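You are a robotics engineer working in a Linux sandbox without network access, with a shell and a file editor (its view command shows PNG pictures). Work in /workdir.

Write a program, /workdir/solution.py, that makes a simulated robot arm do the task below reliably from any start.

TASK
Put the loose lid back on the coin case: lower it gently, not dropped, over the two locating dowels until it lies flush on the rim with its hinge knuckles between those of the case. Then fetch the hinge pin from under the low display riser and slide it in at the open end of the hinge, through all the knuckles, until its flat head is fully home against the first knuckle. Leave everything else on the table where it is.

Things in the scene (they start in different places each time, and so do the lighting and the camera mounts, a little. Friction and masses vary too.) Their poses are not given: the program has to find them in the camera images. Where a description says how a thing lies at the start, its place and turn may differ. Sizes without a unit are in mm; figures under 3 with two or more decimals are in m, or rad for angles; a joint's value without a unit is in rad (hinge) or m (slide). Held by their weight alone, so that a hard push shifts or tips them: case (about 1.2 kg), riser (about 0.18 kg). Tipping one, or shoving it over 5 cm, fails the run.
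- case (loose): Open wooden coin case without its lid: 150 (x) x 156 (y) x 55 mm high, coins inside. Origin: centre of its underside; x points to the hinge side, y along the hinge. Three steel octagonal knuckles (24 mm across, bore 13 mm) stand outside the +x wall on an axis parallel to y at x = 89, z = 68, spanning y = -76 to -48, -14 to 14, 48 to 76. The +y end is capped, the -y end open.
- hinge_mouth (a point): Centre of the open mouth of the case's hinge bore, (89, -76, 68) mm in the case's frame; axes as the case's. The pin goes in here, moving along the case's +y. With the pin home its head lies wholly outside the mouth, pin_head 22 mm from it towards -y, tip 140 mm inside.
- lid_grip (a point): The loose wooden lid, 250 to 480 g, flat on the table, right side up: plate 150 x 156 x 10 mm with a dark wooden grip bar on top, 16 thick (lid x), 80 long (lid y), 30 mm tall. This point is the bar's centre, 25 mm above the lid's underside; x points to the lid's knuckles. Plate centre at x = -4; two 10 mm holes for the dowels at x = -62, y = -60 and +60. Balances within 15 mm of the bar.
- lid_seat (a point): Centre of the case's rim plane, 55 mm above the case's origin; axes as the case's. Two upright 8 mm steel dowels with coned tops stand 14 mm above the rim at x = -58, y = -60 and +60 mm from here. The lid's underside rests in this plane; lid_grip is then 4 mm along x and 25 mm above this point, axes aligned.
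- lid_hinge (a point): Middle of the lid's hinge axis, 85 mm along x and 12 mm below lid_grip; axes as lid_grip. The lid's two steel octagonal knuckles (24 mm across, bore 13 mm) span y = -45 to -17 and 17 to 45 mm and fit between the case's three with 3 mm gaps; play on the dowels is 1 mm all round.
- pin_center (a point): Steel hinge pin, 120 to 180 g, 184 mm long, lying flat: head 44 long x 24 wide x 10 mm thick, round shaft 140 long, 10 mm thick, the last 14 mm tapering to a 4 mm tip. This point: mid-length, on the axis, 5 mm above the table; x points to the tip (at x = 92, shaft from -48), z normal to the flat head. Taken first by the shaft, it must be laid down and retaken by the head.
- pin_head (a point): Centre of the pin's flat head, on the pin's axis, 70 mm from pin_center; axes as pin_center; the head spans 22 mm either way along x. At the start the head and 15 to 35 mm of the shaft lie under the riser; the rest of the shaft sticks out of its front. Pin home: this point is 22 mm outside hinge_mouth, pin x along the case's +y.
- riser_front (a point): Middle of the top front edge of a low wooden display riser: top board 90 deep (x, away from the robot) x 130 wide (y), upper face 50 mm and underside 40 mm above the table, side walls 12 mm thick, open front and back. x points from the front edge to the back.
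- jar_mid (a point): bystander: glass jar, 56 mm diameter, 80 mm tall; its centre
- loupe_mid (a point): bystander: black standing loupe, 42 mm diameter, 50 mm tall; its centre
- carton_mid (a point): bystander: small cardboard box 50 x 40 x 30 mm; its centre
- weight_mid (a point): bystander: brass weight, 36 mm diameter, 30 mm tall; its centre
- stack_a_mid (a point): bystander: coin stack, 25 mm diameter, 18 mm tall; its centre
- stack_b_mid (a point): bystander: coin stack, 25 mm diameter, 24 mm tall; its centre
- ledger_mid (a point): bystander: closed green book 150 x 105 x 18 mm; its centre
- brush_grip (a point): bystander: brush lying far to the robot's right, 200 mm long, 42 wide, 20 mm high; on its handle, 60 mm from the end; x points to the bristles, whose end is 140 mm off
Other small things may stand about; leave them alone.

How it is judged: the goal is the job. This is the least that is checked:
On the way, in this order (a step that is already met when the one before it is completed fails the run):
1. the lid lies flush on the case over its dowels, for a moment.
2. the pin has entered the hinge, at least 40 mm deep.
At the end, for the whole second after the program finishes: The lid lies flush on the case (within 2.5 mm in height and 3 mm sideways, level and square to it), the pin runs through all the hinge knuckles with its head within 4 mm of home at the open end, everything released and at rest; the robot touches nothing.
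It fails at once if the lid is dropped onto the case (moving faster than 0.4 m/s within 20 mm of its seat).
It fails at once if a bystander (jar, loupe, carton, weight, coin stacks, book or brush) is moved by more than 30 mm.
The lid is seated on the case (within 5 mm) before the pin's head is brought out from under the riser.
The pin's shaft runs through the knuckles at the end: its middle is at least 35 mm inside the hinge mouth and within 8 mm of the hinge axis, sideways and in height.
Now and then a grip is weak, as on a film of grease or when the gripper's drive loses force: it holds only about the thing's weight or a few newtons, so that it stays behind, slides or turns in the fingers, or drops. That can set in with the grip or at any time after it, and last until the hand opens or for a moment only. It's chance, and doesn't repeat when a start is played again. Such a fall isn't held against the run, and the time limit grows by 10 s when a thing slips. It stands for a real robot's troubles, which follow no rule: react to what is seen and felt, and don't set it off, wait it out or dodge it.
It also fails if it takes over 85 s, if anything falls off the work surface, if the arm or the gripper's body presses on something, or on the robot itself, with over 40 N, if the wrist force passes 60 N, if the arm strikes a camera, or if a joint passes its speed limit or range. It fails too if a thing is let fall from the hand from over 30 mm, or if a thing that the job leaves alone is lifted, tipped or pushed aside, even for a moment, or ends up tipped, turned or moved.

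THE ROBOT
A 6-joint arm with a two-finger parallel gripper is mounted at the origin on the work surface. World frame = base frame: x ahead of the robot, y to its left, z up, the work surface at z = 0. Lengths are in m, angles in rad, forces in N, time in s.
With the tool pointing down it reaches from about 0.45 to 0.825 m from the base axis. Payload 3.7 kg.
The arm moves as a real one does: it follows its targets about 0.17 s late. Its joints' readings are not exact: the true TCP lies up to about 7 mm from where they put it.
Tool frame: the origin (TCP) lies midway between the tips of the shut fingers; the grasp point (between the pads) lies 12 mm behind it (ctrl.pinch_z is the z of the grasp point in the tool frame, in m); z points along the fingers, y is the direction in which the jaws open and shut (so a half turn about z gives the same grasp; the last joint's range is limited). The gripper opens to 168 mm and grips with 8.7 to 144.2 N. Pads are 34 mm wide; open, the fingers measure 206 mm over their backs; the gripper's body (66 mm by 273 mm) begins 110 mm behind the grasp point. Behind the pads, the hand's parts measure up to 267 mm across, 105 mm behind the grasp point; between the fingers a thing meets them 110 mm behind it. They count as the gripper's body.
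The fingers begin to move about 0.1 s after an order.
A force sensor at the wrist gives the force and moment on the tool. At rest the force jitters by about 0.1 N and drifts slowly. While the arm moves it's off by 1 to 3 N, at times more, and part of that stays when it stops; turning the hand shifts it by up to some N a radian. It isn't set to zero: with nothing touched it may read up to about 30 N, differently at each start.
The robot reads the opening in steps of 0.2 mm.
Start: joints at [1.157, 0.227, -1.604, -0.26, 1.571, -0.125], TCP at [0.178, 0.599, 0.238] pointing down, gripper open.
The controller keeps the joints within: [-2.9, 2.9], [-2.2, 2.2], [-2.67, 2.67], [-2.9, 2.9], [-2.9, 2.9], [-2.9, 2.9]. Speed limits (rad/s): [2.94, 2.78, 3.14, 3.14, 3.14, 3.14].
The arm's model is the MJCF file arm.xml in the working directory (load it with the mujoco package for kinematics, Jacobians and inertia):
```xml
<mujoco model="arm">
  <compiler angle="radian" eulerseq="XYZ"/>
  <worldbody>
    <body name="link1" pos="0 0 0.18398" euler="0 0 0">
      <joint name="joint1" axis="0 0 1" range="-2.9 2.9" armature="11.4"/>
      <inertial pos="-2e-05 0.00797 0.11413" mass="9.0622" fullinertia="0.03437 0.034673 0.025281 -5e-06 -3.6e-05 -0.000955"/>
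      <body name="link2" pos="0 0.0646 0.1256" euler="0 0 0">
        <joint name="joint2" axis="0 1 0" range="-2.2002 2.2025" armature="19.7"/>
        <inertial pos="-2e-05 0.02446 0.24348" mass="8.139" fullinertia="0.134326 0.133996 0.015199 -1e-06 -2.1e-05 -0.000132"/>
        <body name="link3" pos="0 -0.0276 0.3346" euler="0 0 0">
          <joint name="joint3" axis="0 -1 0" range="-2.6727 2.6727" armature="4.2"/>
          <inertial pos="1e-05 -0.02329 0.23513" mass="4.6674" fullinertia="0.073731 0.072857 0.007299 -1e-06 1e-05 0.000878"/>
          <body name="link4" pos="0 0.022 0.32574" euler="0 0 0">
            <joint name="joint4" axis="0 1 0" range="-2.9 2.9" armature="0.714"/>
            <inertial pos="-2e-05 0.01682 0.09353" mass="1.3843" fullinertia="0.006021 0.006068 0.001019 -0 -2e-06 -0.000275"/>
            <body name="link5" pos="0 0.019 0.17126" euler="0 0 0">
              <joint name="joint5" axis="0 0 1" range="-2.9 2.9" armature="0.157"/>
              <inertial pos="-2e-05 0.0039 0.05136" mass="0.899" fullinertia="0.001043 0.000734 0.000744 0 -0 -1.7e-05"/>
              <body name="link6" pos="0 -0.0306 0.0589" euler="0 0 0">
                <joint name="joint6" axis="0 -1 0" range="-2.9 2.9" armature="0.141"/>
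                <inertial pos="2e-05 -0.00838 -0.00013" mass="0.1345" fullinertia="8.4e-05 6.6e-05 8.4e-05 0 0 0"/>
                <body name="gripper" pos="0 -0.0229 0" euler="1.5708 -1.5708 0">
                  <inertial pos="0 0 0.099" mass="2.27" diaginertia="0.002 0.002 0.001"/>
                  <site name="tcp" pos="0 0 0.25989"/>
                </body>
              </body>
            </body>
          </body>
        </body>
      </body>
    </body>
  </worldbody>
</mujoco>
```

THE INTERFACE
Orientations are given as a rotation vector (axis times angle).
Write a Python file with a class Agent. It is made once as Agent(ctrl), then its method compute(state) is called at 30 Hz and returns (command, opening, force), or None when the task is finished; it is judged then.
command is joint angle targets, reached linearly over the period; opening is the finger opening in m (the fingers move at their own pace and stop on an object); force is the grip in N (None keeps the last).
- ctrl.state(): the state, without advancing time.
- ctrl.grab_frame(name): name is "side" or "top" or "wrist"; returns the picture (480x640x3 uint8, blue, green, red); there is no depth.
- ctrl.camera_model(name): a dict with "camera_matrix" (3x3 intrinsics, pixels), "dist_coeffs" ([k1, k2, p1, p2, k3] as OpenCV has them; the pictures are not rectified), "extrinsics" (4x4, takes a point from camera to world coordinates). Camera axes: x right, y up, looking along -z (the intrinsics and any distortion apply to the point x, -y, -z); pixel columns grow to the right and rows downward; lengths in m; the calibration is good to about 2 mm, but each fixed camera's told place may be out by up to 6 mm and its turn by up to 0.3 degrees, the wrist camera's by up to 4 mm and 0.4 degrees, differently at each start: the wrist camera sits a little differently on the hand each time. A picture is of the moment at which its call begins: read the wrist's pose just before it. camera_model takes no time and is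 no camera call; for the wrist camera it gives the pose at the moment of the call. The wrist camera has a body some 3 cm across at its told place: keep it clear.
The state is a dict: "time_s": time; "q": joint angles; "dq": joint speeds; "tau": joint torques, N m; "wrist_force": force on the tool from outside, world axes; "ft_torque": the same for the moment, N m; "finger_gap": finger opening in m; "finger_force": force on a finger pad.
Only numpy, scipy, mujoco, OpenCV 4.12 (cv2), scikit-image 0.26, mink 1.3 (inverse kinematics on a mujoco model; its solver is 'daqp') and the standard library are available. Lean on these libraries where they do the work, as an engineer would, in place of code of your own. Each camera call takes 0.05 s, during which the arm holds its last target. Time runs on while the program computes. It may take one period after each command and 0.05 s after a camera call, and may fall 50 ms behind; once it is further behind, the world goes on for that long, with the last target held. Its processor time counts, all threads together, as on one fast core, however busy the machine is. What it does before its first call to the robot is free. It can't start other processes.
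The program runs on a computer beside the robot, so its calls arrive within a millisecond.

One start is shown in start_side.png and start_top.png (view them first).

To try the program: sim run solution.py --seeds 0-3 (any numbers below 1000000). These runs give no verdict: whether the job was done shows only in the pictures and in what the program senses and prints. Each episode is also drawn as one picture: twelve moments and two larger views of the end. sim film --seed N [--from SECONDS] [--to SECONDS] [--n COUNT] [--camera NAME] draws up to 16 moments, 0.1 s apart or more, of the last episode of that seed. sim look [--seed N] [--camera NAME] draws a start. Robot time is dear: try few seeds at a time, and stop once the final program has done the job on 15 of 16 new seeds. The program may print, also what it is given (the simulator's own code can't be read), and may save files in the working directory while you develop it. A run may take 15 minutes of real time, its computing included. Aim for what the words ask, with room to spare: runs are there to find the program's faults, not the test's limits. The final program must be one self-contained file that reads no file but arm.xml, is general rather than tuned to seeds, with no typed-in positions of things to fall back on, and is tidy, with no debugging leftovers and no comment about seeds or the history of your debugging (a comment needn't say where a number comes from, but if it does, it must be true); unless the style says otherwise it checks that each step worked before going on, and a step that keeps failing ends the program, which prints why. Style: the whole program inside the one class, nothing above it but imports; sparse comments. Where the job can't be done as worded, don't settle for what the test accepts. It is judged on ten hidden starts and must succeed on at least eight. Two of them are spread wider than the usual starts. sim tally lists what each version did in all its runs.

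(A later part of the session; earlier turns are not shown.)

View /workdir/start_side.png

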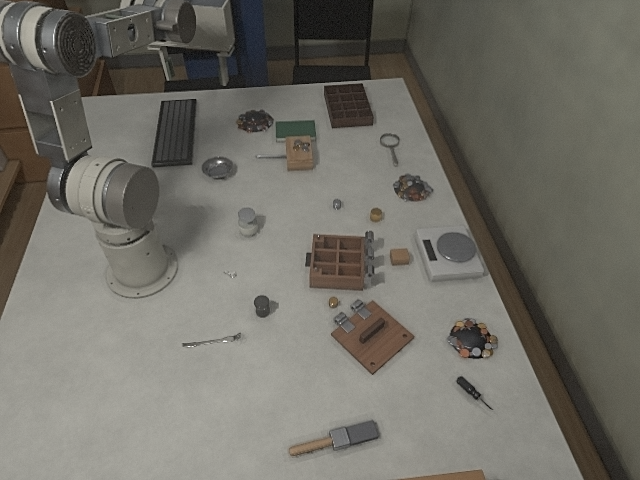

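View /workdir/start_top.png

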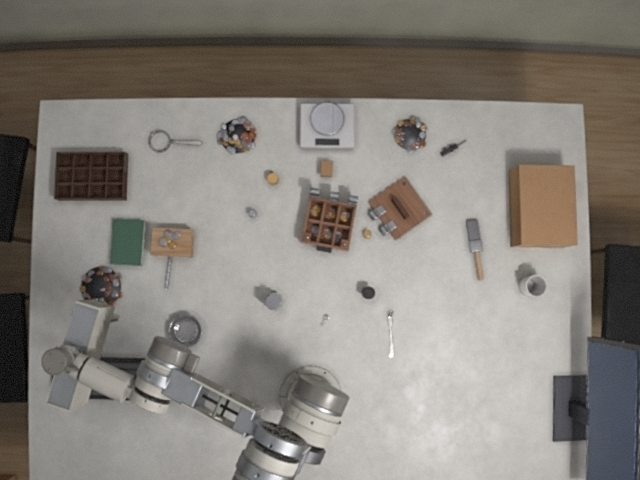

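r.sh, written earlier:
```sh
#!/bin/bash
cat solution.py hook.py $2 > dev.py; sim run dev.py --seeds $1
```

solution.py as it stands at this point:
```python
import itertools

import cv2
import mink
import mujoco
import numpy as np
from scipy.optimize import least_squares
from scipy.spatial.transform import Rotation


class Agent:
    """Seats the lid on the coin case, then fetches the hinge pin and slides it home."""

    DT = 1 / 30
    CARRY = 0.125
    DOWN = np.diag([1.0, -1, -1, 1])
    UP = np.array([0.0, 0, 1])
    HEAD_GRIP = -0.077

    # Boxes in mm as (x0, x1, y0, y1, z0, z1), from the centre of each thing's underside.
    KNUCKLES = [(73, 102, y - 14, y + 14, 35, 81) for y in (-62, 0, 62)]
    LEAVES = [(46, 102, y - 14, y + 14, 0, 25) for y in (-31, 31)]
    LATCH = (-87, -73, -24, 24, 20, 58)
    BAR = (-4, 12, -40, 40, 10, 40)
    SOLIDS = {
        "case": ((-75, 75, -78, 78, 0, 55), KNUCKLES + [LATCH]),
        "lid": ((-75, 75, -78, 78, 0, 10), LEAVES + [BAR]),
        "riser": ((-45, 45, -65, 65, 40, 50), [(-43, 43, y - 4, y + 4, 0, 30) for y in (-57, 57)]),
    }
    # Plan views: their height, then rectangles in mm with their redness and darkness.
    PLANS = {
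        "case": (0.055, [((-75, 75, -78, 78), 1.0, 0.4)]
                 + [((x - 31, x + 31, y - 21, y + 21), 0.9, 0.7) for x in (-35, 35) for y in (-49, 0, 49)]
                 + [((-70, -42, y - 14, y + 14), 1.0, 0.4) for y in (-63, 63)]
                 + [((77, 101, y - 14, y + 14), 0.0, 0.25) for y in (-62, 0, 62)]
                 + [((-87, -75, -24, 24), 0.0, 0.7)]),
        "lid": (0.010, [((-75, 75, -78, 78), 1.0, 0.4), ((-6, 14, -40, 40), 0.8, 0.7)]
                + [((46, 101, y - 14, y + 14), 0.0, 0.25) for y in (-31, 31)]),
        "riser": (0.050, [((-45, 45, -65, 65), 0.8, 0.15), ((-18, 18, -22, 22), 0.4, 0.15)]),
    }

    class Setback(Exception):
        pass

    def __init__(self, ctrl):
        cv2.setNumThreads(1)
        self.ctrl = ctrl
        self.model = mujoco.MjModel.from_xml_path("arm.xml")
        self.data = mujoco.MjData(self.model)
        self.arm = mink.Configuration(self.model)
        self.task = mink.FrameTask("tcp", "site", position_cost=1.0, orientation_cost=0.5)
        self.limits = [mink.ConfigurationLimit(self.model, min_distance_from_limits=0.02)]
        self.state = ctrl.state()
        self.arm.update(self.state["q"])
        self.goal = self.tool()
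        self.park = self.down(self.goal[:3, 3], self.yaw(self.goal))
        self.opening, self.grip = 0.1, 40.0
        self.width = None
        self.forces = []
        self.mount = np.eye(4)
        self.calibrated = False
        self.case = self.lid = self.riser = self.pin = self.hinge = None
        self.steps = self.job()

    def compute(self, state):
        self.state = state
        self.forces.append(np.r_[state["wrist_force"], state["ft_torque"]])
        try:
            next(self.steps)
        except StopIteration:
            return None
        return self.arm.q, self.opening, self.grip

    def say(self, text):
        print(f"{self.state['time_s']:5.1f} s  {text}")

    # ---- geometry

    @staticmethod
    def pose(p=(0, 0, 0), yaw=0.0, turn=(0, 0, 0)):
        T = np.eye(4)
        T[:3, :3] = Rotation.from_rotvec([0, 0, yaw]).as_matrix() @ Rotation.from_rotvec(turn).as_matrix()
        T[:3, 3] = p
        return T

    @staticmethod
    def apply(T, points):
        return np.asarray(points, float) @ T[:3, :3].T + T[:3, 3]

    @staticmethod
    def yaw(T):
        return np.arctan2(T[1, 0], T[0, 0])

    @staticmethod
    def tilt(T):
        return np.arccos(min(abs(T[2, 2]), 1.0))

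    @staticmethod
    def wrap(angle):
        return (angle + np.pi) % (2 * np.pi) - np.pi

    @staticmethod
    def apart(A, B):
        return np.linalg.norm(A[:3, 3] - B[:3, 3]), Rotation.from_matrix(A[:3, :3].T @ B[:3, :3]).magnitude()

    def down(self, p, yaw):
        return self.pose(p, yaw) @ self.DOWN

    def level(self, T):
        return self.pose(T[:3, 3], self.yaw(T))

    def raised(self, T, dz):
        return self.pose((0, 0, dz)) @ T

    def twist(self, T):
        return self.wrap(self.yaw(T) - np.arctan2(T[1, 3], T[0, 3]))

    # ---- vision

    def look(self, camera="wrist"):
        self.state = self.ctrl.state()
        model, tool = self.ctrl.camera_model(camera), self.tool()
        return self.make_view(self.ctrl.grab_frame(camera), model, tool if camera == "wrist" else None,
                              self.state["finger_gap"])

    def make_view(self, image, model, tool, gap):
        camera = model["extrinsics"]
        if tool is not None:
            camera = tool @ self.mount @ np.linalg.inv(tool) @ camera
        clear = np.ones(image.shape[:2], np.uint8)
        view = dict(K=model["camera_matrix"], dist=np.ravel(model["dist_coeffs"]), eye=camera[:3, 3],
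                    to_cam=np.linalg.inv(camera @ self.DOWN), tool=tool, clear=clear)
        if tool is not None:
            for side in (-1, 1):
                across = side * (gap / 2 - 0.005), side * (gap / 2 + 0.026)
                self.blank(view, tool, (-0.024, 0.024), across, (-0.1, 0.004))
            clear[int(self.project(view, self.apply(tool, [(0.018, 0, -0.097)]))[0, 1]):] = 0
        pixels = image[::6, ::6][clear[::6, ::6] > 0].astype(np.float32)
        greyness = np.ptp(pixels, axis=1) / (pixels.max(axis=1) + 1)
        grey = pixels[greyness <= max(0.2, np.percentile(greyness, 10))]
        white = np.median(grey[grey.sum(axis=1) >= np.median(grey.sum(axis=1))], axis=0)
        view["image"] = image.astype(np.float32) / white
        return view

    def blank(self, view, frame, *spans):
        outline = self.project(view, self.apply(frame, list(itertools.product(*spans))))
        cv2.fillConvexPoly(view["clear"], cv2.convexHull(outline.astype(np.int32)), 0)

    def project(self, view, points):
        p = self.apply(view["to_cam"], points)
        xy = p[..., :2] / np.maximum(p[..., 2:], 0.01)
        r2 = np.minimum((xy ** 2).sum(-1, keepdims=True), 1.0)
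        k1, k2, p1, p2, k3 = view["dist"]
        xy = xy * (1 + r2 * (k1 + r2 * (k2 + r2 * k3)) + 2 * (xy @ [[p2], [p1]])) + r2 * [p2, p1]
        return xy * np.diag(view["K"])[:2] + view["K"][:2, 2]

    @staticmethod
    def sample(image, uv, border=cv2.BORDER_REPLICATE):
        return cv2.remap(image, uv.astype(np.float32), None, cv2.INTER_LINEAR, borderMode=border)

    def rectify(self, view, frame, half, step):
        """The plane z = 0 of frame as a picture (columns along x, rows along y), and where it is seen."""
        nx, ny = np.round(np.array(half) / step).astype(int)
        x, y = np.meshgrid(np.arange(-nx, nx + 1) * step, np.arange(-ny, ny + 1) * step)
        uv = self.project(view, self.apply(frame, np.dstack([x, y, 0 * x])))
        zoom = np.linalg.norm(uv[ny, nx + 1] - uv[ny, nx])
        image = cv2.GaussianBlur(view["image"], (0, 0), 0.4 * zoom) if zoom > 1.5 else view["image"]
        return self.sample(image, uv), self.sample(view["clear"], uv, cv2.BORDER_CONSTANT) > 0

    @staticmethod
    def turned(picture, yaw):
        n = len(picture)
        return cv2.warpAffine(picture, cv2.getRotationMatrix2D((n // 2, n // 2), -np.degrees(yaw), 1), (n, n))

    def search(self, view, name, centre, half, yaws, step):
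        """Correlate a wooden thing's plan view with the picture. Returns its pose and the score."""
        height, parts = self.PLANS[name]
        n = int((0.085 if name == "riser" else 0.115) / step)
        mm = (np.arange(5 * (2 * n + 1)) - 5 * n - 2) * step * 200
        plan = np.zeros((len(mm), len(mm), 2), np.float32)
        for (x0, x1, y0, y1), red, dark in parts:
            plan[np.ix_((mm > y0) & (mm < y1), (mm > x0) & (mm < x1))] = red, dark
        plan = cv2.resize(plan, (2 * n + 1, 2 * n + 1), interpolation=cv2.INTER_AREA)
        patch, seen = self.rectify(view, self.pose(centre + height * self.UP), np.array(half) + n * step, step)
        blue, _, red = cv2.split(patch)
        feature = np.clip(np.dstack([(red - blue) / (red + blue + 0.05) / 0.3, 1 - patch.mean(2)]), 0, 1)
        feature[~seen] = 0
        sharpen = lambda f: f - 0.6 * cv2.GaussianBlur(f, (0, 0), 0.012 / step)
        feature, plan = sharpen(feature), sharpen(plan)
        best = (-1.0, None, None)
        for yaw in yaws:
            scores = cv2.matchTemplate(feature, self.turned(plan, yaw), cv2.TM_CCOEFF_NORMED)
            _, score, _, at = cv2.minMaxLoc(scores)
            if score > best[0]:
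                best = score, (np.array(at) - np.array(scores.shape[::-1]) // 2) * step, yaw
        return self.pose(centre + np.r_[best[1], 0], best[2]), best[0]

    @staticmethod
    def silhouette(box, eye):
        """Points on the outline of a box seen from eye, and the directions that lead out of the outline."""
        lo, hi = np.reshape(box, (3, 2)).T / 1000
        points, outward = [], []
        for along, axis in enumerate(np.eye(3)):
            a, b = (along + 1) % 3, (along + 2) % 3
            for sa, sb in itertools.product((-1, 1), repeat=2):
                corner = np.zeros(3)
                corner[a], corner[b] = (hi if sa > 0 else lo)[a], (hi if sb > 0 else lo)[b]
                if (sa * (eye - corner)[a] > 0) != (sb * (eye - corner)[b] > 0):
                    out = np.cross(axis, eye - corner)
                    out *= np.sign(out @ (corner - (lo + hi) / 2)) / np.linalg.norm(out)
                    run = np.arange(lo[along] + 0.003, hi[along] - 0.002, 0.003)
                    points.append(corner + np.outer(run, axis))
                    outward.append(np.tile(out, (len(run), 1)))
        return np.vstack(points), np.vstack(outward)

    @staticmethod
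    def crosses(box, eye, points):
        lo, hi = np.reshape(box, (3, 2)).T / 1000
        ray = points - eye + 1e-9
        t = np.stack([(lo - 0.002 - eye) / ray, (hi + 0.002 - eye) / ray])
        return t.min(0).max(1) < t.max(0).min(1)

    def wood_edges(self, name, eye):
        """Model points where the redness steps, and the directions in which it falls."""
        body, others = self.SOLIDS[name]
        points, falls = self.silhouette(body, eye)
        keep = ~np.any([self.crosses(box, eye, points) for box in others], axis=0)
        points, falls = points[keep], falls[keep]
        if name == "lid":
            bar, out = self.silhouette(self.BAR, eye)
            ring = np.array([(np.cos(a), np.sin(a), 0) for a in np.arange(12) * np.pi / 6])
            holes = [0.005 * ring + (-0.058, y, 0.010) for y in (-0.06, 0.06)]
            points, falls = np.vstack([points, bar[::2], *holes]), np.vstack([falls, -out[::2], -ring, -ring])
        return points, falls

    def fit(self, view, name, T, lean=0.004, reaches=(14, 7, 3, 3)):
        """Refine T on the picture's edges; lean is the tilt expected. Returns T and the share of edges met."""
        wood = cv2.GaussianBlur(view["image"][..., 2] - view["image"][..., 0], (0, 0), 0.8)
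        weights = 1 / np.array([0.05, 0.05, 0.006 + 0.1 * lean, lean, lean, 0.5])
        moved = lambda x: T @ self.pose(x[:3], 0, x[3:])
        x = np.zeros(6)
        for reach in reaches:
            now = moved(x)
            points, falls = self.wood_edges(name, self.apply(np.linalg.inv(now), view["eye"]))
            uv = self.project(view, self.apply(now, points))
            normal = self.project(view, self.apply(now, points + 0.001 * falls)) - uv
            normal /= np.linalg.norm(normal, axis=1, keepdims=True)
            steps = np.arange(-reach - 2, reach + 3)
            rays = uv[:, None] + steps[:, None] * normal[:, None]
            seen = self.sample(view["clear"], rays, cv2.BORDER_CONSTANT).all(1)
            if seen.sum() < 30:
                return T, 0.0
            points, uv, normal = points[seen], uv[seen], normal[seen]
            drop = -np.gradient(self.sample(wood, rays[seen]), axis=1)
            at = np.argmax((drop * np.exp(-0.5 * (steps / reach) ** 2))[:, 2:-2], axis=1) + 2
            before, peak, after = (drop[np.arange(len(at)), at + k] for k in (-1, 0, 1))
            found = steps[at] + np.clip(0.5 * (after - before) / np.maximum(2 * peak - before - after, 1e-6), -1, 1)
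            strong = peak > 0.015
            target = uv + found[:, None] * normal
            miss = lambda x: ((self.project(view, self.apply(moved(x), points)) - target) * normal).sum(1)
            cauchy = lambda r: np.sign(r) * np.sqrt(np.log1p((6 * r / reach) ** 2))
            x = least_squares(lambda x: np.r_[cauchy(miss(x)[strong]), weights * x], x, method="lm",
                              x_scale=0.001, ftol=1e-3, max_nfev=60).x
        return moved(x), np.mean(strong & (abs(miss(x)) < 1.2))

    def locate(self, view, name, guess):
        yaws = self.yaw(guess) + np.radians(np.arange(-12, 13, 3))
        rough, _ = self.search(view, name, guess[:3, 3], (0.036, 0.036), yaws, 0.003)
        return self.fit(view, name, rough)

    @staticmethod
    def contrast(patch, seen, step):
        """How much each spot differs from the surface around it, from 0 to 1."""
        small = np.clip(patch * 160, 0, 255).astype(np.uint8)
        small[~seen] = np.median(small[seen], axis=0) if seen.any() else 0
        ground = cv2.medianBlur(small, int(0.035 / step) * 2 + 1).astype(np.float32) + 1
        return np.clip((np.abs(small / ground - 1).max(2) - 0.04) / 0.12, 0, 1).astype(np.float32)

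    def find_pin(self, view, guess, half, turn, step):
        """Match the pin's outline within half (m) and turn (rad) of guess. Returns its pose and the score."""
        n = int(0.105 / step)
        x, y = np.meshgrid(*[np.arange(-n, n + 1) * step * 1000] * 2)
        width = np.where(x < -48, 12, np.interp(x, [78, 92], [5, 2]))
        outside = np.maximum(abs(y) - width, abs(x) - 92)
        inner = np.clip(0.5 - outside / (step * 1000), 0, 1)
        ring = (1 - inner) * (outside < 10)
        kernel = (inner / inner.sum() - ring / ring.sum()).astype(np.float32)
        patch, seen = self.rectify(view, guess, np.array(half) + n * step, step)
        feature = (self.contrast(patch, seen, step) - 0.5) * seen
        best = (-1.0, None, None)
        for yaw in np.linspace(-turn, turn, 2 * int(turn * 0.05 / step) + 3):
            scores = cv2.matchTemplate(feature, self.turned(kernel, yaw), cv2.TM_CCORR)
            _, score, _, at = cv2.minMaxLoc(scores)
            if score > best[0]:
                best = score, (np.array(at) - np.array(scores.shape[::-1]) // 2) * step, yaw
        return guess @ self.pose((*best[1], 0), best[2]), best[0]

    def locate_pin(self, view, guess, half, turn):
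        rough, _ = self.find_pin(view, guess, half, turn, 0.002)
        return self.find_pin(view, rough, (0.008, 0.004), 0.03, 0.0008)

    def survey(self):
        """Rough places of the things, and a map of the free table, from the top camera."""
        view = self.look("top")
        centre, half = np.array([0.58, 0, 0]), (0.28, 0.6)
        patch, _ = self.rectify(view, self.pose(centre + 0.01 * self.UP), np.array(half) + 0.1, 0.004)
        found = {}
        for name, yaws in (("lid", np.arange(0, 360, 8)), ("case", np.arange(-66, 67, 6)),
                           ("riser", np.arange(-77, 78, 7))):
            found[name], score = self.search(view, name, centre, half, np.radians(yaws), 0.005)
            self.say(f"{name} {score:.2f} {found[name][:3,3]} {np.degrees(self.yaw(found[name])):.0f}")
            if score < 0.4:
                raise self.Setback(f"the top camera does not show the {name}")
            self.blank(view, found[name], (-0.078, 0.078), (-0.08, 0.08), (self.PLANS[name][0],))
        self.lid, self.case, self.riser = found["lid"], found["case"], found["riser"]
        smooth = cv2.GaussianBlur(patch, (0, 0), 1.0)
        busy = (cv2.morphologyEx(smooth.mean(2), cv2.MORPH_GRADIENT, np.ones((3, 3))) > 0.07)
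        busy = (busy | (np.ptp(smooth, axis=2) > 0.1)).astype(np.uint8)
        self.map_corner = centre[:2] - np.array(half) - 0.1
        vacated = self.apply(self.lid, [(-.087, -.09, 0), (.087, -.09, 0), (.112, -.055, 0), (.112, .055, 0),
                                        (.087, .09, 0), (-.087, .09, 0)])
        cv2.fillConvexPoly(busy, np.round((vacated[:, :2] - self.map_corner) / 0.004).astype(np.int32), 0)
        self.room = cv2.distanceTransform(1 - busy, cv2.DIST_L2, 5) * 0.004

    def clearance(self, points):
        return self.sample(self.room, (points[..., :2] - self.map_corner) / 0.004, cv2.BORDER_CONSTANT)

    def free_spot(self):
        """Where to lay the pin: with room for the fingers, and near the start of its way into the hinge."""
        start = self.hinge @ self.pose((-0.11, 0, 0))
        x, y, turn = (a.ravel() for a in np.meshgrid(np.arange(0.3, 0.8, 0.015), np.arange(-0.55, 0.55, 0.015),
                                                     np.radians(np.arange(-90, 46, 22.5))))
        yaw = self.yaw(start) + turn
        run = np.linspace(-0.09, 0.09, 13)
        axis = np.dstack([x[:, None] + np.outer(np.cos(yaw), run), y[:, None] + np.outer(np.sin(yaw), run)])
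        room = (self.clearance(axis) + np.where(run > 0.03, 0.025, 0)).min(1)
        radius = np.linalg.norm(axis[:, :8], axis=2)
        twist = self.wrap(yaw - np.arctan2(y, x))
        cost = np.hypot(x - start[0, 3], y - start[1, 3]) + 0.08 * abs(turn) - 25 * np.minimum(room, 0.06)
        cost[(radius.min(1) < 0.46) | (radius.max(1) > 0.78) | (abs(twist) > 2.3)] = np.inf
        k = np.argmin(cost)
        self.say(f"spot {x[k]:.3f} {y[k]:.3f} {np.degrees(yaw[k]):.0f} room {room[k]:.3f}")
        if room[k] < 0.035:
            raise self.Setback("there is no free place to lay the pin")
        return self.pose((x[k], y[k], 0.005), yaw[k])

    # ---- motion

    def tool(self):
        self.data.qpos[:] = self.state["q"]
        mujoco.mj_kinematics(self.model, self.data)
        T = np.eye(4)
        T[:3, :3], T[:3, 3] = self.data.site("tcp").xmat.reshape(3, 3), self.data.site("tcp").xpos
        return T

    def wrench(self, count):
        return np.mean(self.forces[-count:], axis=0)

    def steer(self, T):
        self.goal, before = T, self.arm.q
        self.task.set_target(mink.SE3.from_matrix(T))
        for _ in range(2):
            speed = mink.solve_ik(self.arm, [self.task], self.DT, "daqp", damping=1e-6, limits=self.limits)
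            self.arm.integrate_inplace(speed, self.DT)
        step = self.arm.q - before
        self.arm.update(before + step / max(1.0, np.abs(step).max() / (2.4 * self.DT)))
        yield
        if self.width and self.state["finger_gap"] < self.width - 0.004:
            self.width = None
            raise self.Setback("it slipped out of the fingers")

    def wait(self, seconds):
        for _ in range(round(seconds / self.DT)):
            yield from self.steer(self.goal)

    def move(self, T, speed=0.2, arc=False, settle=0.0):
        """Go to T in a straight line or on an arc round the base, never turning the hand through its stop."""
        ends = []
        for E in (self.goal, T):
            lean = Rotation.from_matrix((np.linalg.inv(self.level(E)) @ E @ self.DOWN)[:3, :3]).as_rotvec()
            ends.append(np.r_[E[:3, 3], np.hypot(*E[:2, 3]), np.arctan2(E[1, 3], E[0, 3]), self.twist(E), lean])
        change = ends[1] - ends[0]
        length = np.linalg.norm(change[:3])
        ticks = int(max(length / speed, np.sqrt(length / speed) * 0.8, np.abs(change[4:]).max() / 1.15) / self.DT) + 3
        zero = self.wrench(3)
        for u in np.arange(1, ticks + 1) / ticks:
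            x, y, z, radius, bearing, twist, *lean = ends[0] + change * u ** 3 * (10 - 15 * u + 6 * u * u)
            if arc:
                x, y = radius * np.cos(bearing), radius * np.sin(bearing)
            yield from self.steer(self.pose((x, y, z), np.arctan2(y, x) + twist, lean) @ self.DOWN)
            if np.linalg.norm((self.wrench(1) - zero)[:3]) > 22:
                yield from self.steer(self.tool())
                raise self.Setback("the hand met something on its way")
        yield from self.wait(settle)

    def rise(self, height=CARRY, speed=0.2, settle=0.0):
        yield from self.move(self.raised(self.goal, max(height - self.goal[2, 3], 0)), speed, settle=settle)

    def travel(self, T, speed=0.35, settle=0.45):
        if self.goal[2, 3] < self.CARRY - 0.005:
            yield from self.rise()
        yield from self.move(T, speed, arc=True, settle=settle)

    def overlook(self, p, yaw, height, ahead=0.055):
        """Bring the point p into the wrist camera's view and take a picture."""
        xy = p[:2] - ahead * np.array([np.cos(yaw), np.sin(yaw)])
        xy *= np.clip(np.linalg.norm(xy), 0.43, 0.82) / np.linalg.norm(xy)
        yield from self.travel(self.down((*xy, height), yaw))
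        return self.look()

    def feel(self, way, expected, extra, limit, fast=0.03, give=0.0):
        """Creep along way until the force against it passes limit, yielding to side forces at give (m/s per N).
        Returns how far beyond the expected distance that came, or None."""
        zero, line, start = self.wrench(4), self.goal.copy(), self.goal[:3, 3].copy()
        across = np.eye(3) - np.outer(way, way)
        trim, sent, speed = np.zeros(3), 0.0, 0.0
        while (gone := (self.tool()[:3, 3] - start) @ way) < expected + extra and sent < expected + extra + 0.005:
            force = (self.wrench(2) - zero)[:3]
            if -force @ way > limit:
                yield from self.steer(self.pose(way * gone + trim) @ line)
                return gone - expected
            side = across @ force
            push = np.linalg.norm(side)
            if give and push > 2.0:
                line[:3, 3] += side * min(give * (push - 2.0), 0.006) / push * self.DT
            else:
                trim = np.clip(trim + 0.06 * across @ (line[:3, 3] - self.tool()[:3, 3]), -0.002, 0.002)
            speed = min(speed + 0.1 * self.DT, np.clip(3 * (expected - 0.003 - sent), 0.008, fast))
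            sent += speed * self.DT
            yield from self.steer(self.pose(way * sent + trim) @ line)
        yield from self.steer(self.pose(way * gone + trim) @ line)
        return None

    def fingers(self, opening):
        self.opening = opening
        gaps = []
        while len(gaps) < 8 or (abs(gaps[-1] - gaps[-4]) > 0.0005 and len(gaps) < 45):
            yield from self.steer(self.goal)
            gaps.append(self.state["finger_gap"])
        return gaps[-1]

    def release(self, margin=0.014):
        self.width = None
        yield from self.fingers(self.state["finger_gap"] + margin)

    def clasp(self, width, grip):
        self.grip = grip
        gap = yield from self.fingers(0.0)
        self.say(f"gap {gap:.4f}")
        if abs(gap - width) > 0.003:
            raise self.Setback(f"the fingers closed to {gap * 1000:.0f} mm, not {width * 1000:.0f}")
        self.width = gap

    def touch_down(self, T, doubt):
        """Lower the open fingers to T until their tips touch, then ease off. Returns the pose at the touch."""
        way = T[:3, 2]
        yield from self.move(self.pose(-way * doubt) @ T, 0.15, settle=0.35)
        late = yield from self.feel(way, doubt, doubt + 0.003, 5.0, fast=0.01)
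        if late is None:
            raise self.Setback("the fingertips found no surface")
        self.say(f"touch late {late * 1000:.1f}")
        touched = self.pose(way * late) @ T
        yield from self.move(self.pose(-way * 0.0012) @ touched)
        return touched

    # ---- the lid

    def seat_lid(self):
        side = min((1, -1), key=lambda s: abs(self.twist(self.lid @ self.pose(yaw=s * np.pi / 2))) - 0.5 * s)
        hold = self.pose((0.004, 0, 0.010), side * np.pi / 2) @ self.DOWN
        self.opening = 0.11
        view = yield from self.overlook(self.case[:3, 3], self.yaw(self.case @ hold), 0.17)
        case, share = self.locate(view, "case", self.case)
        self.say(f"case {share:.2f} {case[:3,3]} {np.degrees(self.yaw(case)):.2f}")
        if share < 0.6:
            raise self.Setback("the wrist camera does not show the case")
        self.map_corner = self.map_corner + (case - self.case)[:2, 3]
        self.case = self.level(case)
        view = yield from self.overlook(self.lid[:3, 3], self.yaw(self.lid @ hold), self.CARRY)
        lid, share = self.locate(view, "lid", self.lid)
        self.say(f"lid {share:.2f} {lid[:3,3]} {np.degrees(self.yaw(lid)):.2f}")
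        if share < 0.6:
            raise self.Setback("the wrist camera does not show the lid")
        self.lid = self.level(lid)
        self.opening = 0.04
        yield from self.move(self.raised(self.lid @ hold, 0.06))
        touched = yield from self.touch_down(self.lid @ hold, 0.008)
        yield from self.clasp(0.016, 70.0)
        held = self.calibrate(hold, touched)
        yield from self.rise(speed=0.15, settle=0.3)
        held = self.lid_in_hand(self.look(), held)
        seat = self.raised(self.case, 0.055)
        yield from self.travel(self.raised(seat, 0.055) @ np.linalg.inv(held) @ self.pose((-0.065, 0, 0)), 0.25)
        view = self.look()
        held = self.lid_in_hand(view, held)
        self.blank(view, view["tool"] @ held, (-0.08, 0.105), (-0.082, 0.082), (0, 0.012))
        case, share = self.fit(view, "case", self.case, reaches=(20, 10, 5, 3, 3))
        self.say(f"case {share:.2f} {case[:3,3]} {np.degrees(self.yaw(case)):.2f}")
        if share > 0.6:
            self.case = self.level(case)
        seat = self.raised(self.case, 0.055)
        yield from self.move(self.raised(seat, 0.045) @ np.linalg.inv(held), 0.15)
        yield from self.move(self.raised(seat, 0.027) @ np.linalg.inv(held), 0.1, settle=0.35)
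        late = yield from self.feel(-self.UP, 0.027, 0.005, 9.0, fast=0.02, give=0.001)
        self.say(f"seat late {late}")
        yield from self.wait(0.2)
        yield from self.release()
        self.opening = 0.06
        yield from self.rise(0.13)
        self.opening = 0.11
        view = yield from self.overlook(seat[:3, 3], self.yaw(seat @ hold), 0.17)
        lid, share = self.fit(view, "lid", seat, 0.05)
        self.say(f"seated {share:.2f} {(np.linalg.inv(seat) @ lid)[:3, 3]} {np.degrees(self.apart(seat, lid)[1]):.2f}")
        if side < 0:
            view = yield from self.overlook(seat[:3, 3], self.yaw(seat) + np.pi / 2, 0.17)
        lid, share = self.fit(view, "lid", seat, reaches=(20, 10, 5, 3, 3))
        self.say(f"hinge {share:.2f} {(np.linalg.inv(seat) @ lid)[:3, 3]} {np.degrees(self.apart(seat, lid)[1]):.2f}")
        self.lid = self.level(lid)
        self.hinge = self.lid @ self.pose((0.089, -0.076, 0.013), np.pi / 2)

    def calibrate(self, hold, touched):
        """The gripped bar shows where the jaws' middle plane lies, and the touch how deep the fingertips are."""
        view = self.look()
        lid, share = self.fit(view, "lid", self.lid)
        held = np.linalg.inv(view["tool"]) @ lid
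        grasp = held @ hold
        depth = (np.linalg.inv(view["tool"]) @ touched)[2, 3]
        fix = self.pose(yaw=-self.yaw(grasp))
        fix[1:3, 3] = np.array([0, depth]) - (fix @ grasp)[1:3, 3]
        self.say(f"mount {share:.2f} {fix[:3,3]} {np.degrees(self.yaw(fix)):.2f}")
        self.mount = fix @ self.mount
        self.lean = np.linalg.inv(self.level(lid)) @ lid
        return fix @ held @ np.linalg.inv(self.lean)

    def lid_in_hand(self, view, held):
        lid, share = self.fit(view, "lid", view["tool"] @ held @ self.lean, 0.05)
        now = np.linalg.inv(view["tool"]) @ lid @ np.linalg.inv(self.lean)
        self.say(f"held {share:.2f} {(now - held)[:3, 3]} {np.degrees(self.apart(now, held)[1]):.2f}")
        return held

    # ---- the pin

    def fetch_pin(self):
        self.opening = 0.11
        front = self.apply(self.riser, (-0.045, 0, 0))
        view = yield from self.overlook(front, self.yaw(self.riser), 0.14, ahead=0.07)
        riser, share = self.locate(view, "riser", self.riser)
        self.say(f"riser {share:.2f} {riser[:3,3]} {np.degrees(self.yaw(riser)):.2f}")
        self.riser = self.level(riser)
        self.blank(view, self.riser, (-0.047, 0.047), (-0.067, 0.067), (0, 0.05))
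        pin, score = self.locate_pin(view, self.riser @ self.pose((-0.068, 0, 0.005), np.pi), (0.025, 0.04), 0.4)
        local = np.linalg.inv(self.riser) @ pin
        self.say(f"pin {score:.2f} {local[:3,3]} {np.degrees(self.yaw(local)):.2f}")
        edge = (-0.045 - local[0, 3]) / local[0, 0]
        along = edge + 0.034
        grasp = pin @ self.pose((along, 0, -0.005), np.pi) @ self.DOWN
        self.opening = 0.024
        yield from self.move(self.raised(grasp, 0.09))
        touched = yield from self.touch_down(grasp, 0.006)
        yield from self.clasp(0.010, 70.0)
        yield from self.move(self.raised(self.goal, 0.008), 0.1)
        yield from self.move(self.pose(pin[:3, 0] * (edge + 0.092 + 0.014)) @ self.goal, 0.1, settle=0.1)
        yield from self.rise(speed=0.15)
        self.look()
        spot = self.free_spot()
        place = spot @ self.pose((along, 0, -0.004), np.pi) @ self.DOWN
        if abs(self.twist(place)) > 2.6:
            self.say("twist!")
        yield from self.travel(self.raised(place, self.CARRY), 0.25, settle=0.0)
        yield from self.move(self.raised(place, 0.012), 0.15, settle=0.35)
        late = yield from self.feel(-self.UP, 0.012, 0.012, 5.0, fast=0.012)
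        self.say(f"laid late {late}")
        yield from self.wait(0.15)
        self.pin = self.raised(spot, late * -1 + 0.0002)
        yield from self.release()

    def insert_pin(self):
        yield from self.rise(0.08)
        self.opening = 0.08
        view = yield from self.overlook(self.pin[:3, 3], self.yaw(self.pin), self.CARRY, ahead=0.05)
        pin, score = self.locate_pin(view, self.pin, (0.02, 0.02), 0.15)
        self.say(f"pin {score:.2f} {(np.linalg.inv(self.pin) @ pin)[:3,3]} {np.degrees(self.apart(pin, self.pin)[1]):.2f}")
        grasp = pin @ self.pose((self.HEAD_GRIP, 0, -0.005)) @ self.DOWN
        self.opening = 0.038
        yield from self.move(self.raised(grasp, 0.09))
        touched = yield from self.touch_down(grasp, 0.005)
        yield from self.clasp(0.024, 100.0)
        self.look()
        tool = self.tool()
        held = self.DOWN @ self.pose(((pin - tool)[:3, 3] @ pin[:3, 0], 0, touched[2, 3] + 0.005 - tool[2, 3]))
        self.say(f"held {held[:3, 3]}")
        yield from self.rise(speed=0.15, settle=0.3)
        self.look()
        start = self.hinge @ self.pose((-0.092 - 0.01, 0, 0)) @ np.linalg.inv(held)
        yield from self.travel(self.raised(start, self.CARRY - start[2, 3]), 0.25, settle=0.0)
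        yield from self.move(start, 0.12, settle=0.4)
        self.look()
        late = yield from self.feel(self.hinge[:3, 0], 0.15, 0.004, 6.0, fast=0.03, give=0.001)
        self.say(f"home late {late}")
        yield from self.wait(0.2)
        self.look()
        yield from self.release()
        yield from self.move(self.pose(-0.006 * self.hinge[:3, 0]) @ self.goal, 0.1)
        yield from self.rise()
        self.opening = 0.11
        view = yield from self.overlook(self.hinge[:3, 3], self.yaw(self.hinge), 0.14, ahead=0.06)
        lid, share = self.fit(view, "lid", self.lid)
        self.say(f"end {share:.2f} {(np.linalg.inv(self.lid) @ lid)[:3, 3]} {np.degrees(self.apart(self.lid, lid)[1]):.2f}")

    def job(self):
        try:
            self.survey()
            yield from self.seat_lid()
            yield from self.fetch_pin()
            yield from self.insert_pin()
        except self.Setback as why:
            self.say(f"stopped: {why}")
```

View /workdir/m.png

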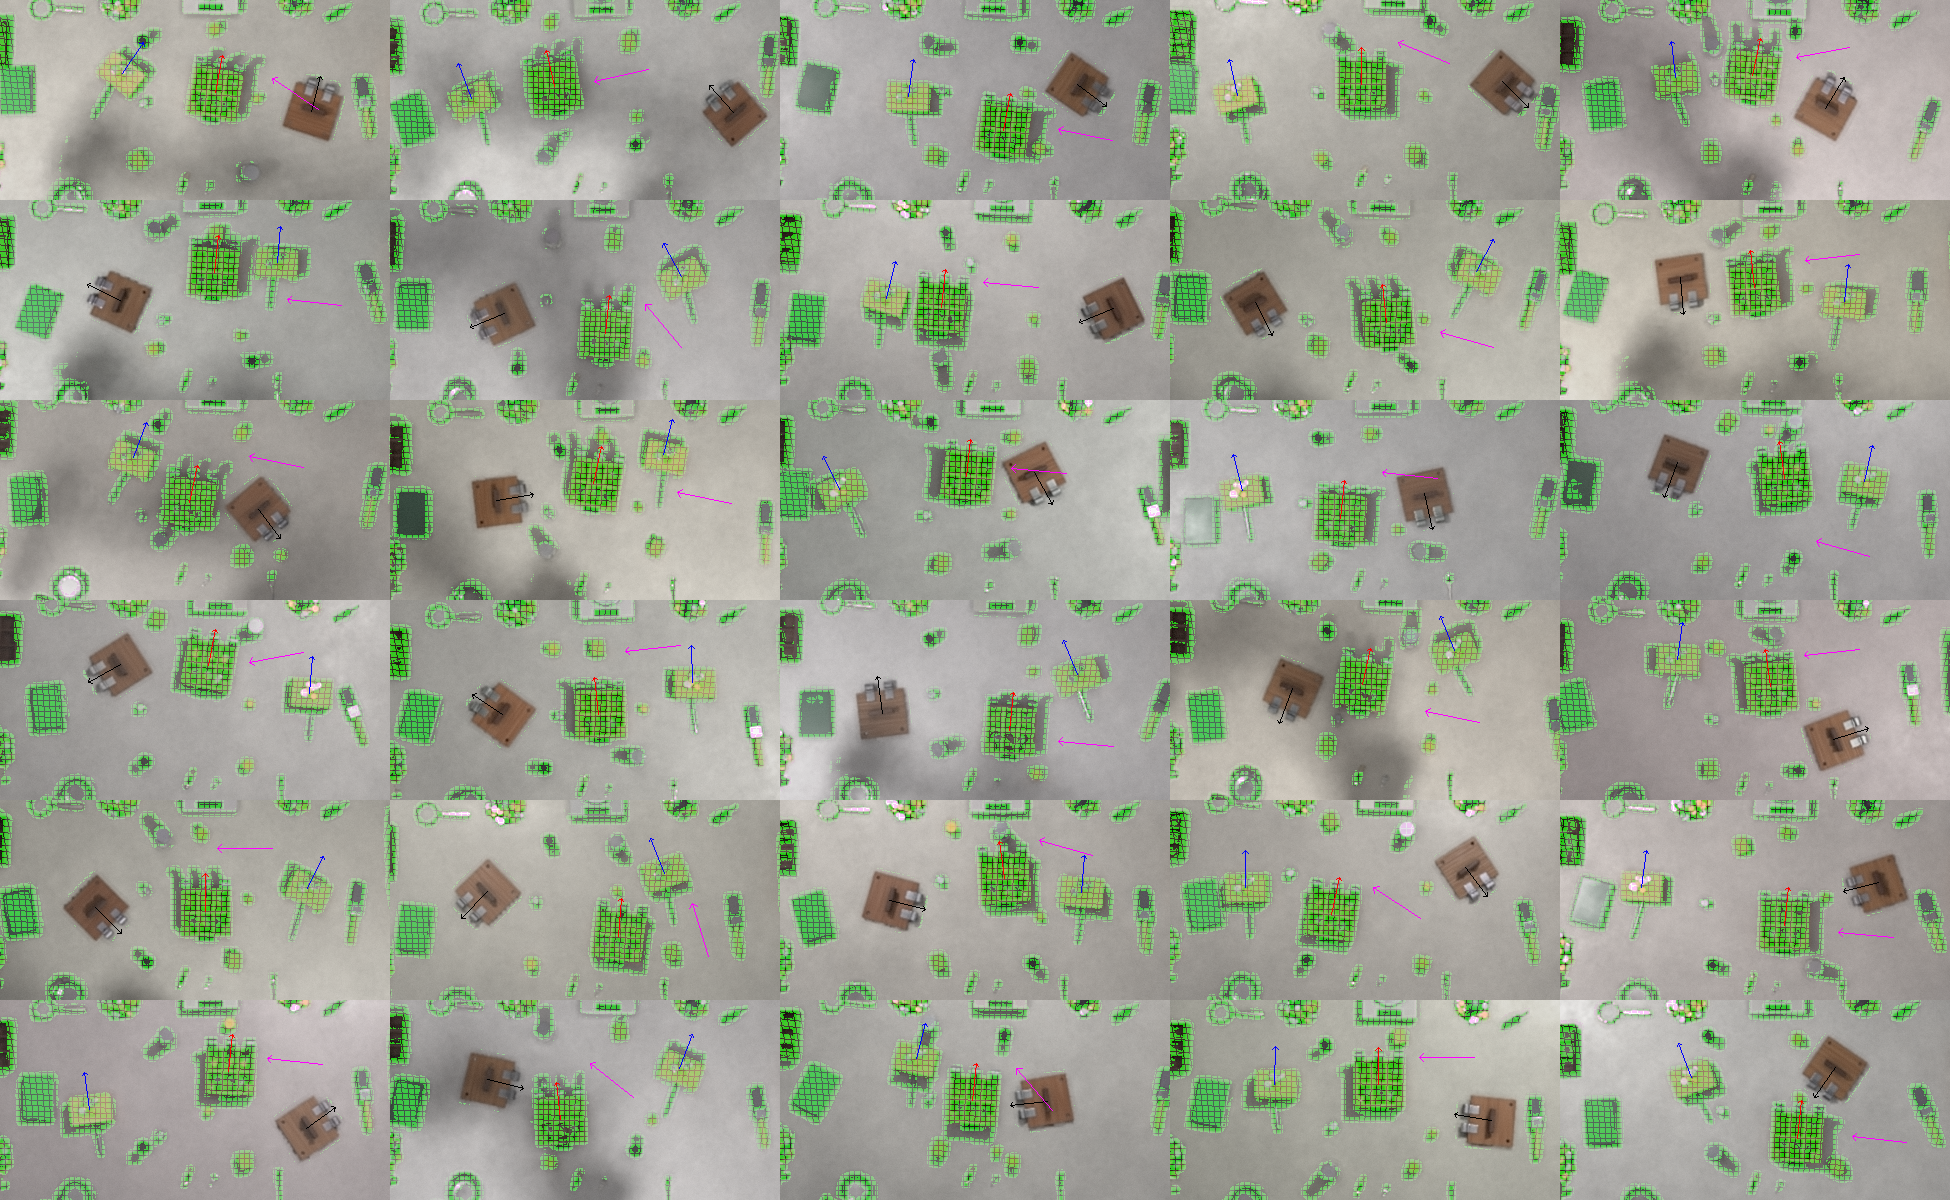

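```bash
cd /workdir; python - <<'E'
s=open('solution.py').read()
s=s.replace("(abs(twist) > 2.3)] = np.inf","(abs(abs(twist) - np.pi / 2) > 0.8)] = np.inf")
s=s.replace("smooth.mean(2), cv2.MORPH_GRADIENT","np.log(smooth.mean(2) + 0.05), cv2.MORPH_GRADIENT")
open('solution.py','w').write(s)
E
./r.sh 0
```

```text
seed 0: ran (22.79 s, 0.36 s of it while the program computed)
  peaks (forces smoothed over 0.04 s; joint_speed as a share of its limit): {'wrist_N': 46.71, 'joint_speed': 0.66}
  printed:
    TAG 5342
      0.0 s  lid 0.90 [ 0.495 -0.375  0.   ] -16
      0.0 s  case 0.77 [ 0.555 -0.06   0.   ] -12
      0.0 s  riser 0.56 [0.62  0.235 0.   ] -35
      3.2 s  case 1.00 [ 0.5473 -0.0668 -0.0039] -11.62
      4.8 s  lid 0.92 [ 0.4898 -0.3808 -0.0042] -18.99
      7.3 s  touch late -0.6
      7.9 s  gap 0.0158
      7.9 s  mount 0.94 [ 0.     -0.0011  0.    ] 0.21
      9.1 s  held 0.93 [-0.0001  0.      0.0004] 0.34
     10.7 s  held 0.91 [-0.0005  0.0001  0.0003] 0.11
     10.7 s  case 1.00 [ 0.5472 -0.0663 -0.0039] -11.94
     14.2 s  seat late -0.0011537388916538112
     16.3 s  seated 0.92 [ 0.0004 -0.0001  0.0003] 0.34
     16.3 s  hinge 0.91 [ 0.0004 -0.0001  0.0003] 0.19
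     19.2 s  riser 1.00 [ 0.6087  0.2333 -0.0065] -38.57
     19.2 s  pin 0.29 [-0.0999  0.0026  0.005 ] -170.44
     21.4 s  touch late -2.9
     21.5 s  stopped: the hand met something on its way
seed 0 drawn, picture: /workdir/pics/film_3_0.png
1 run
```

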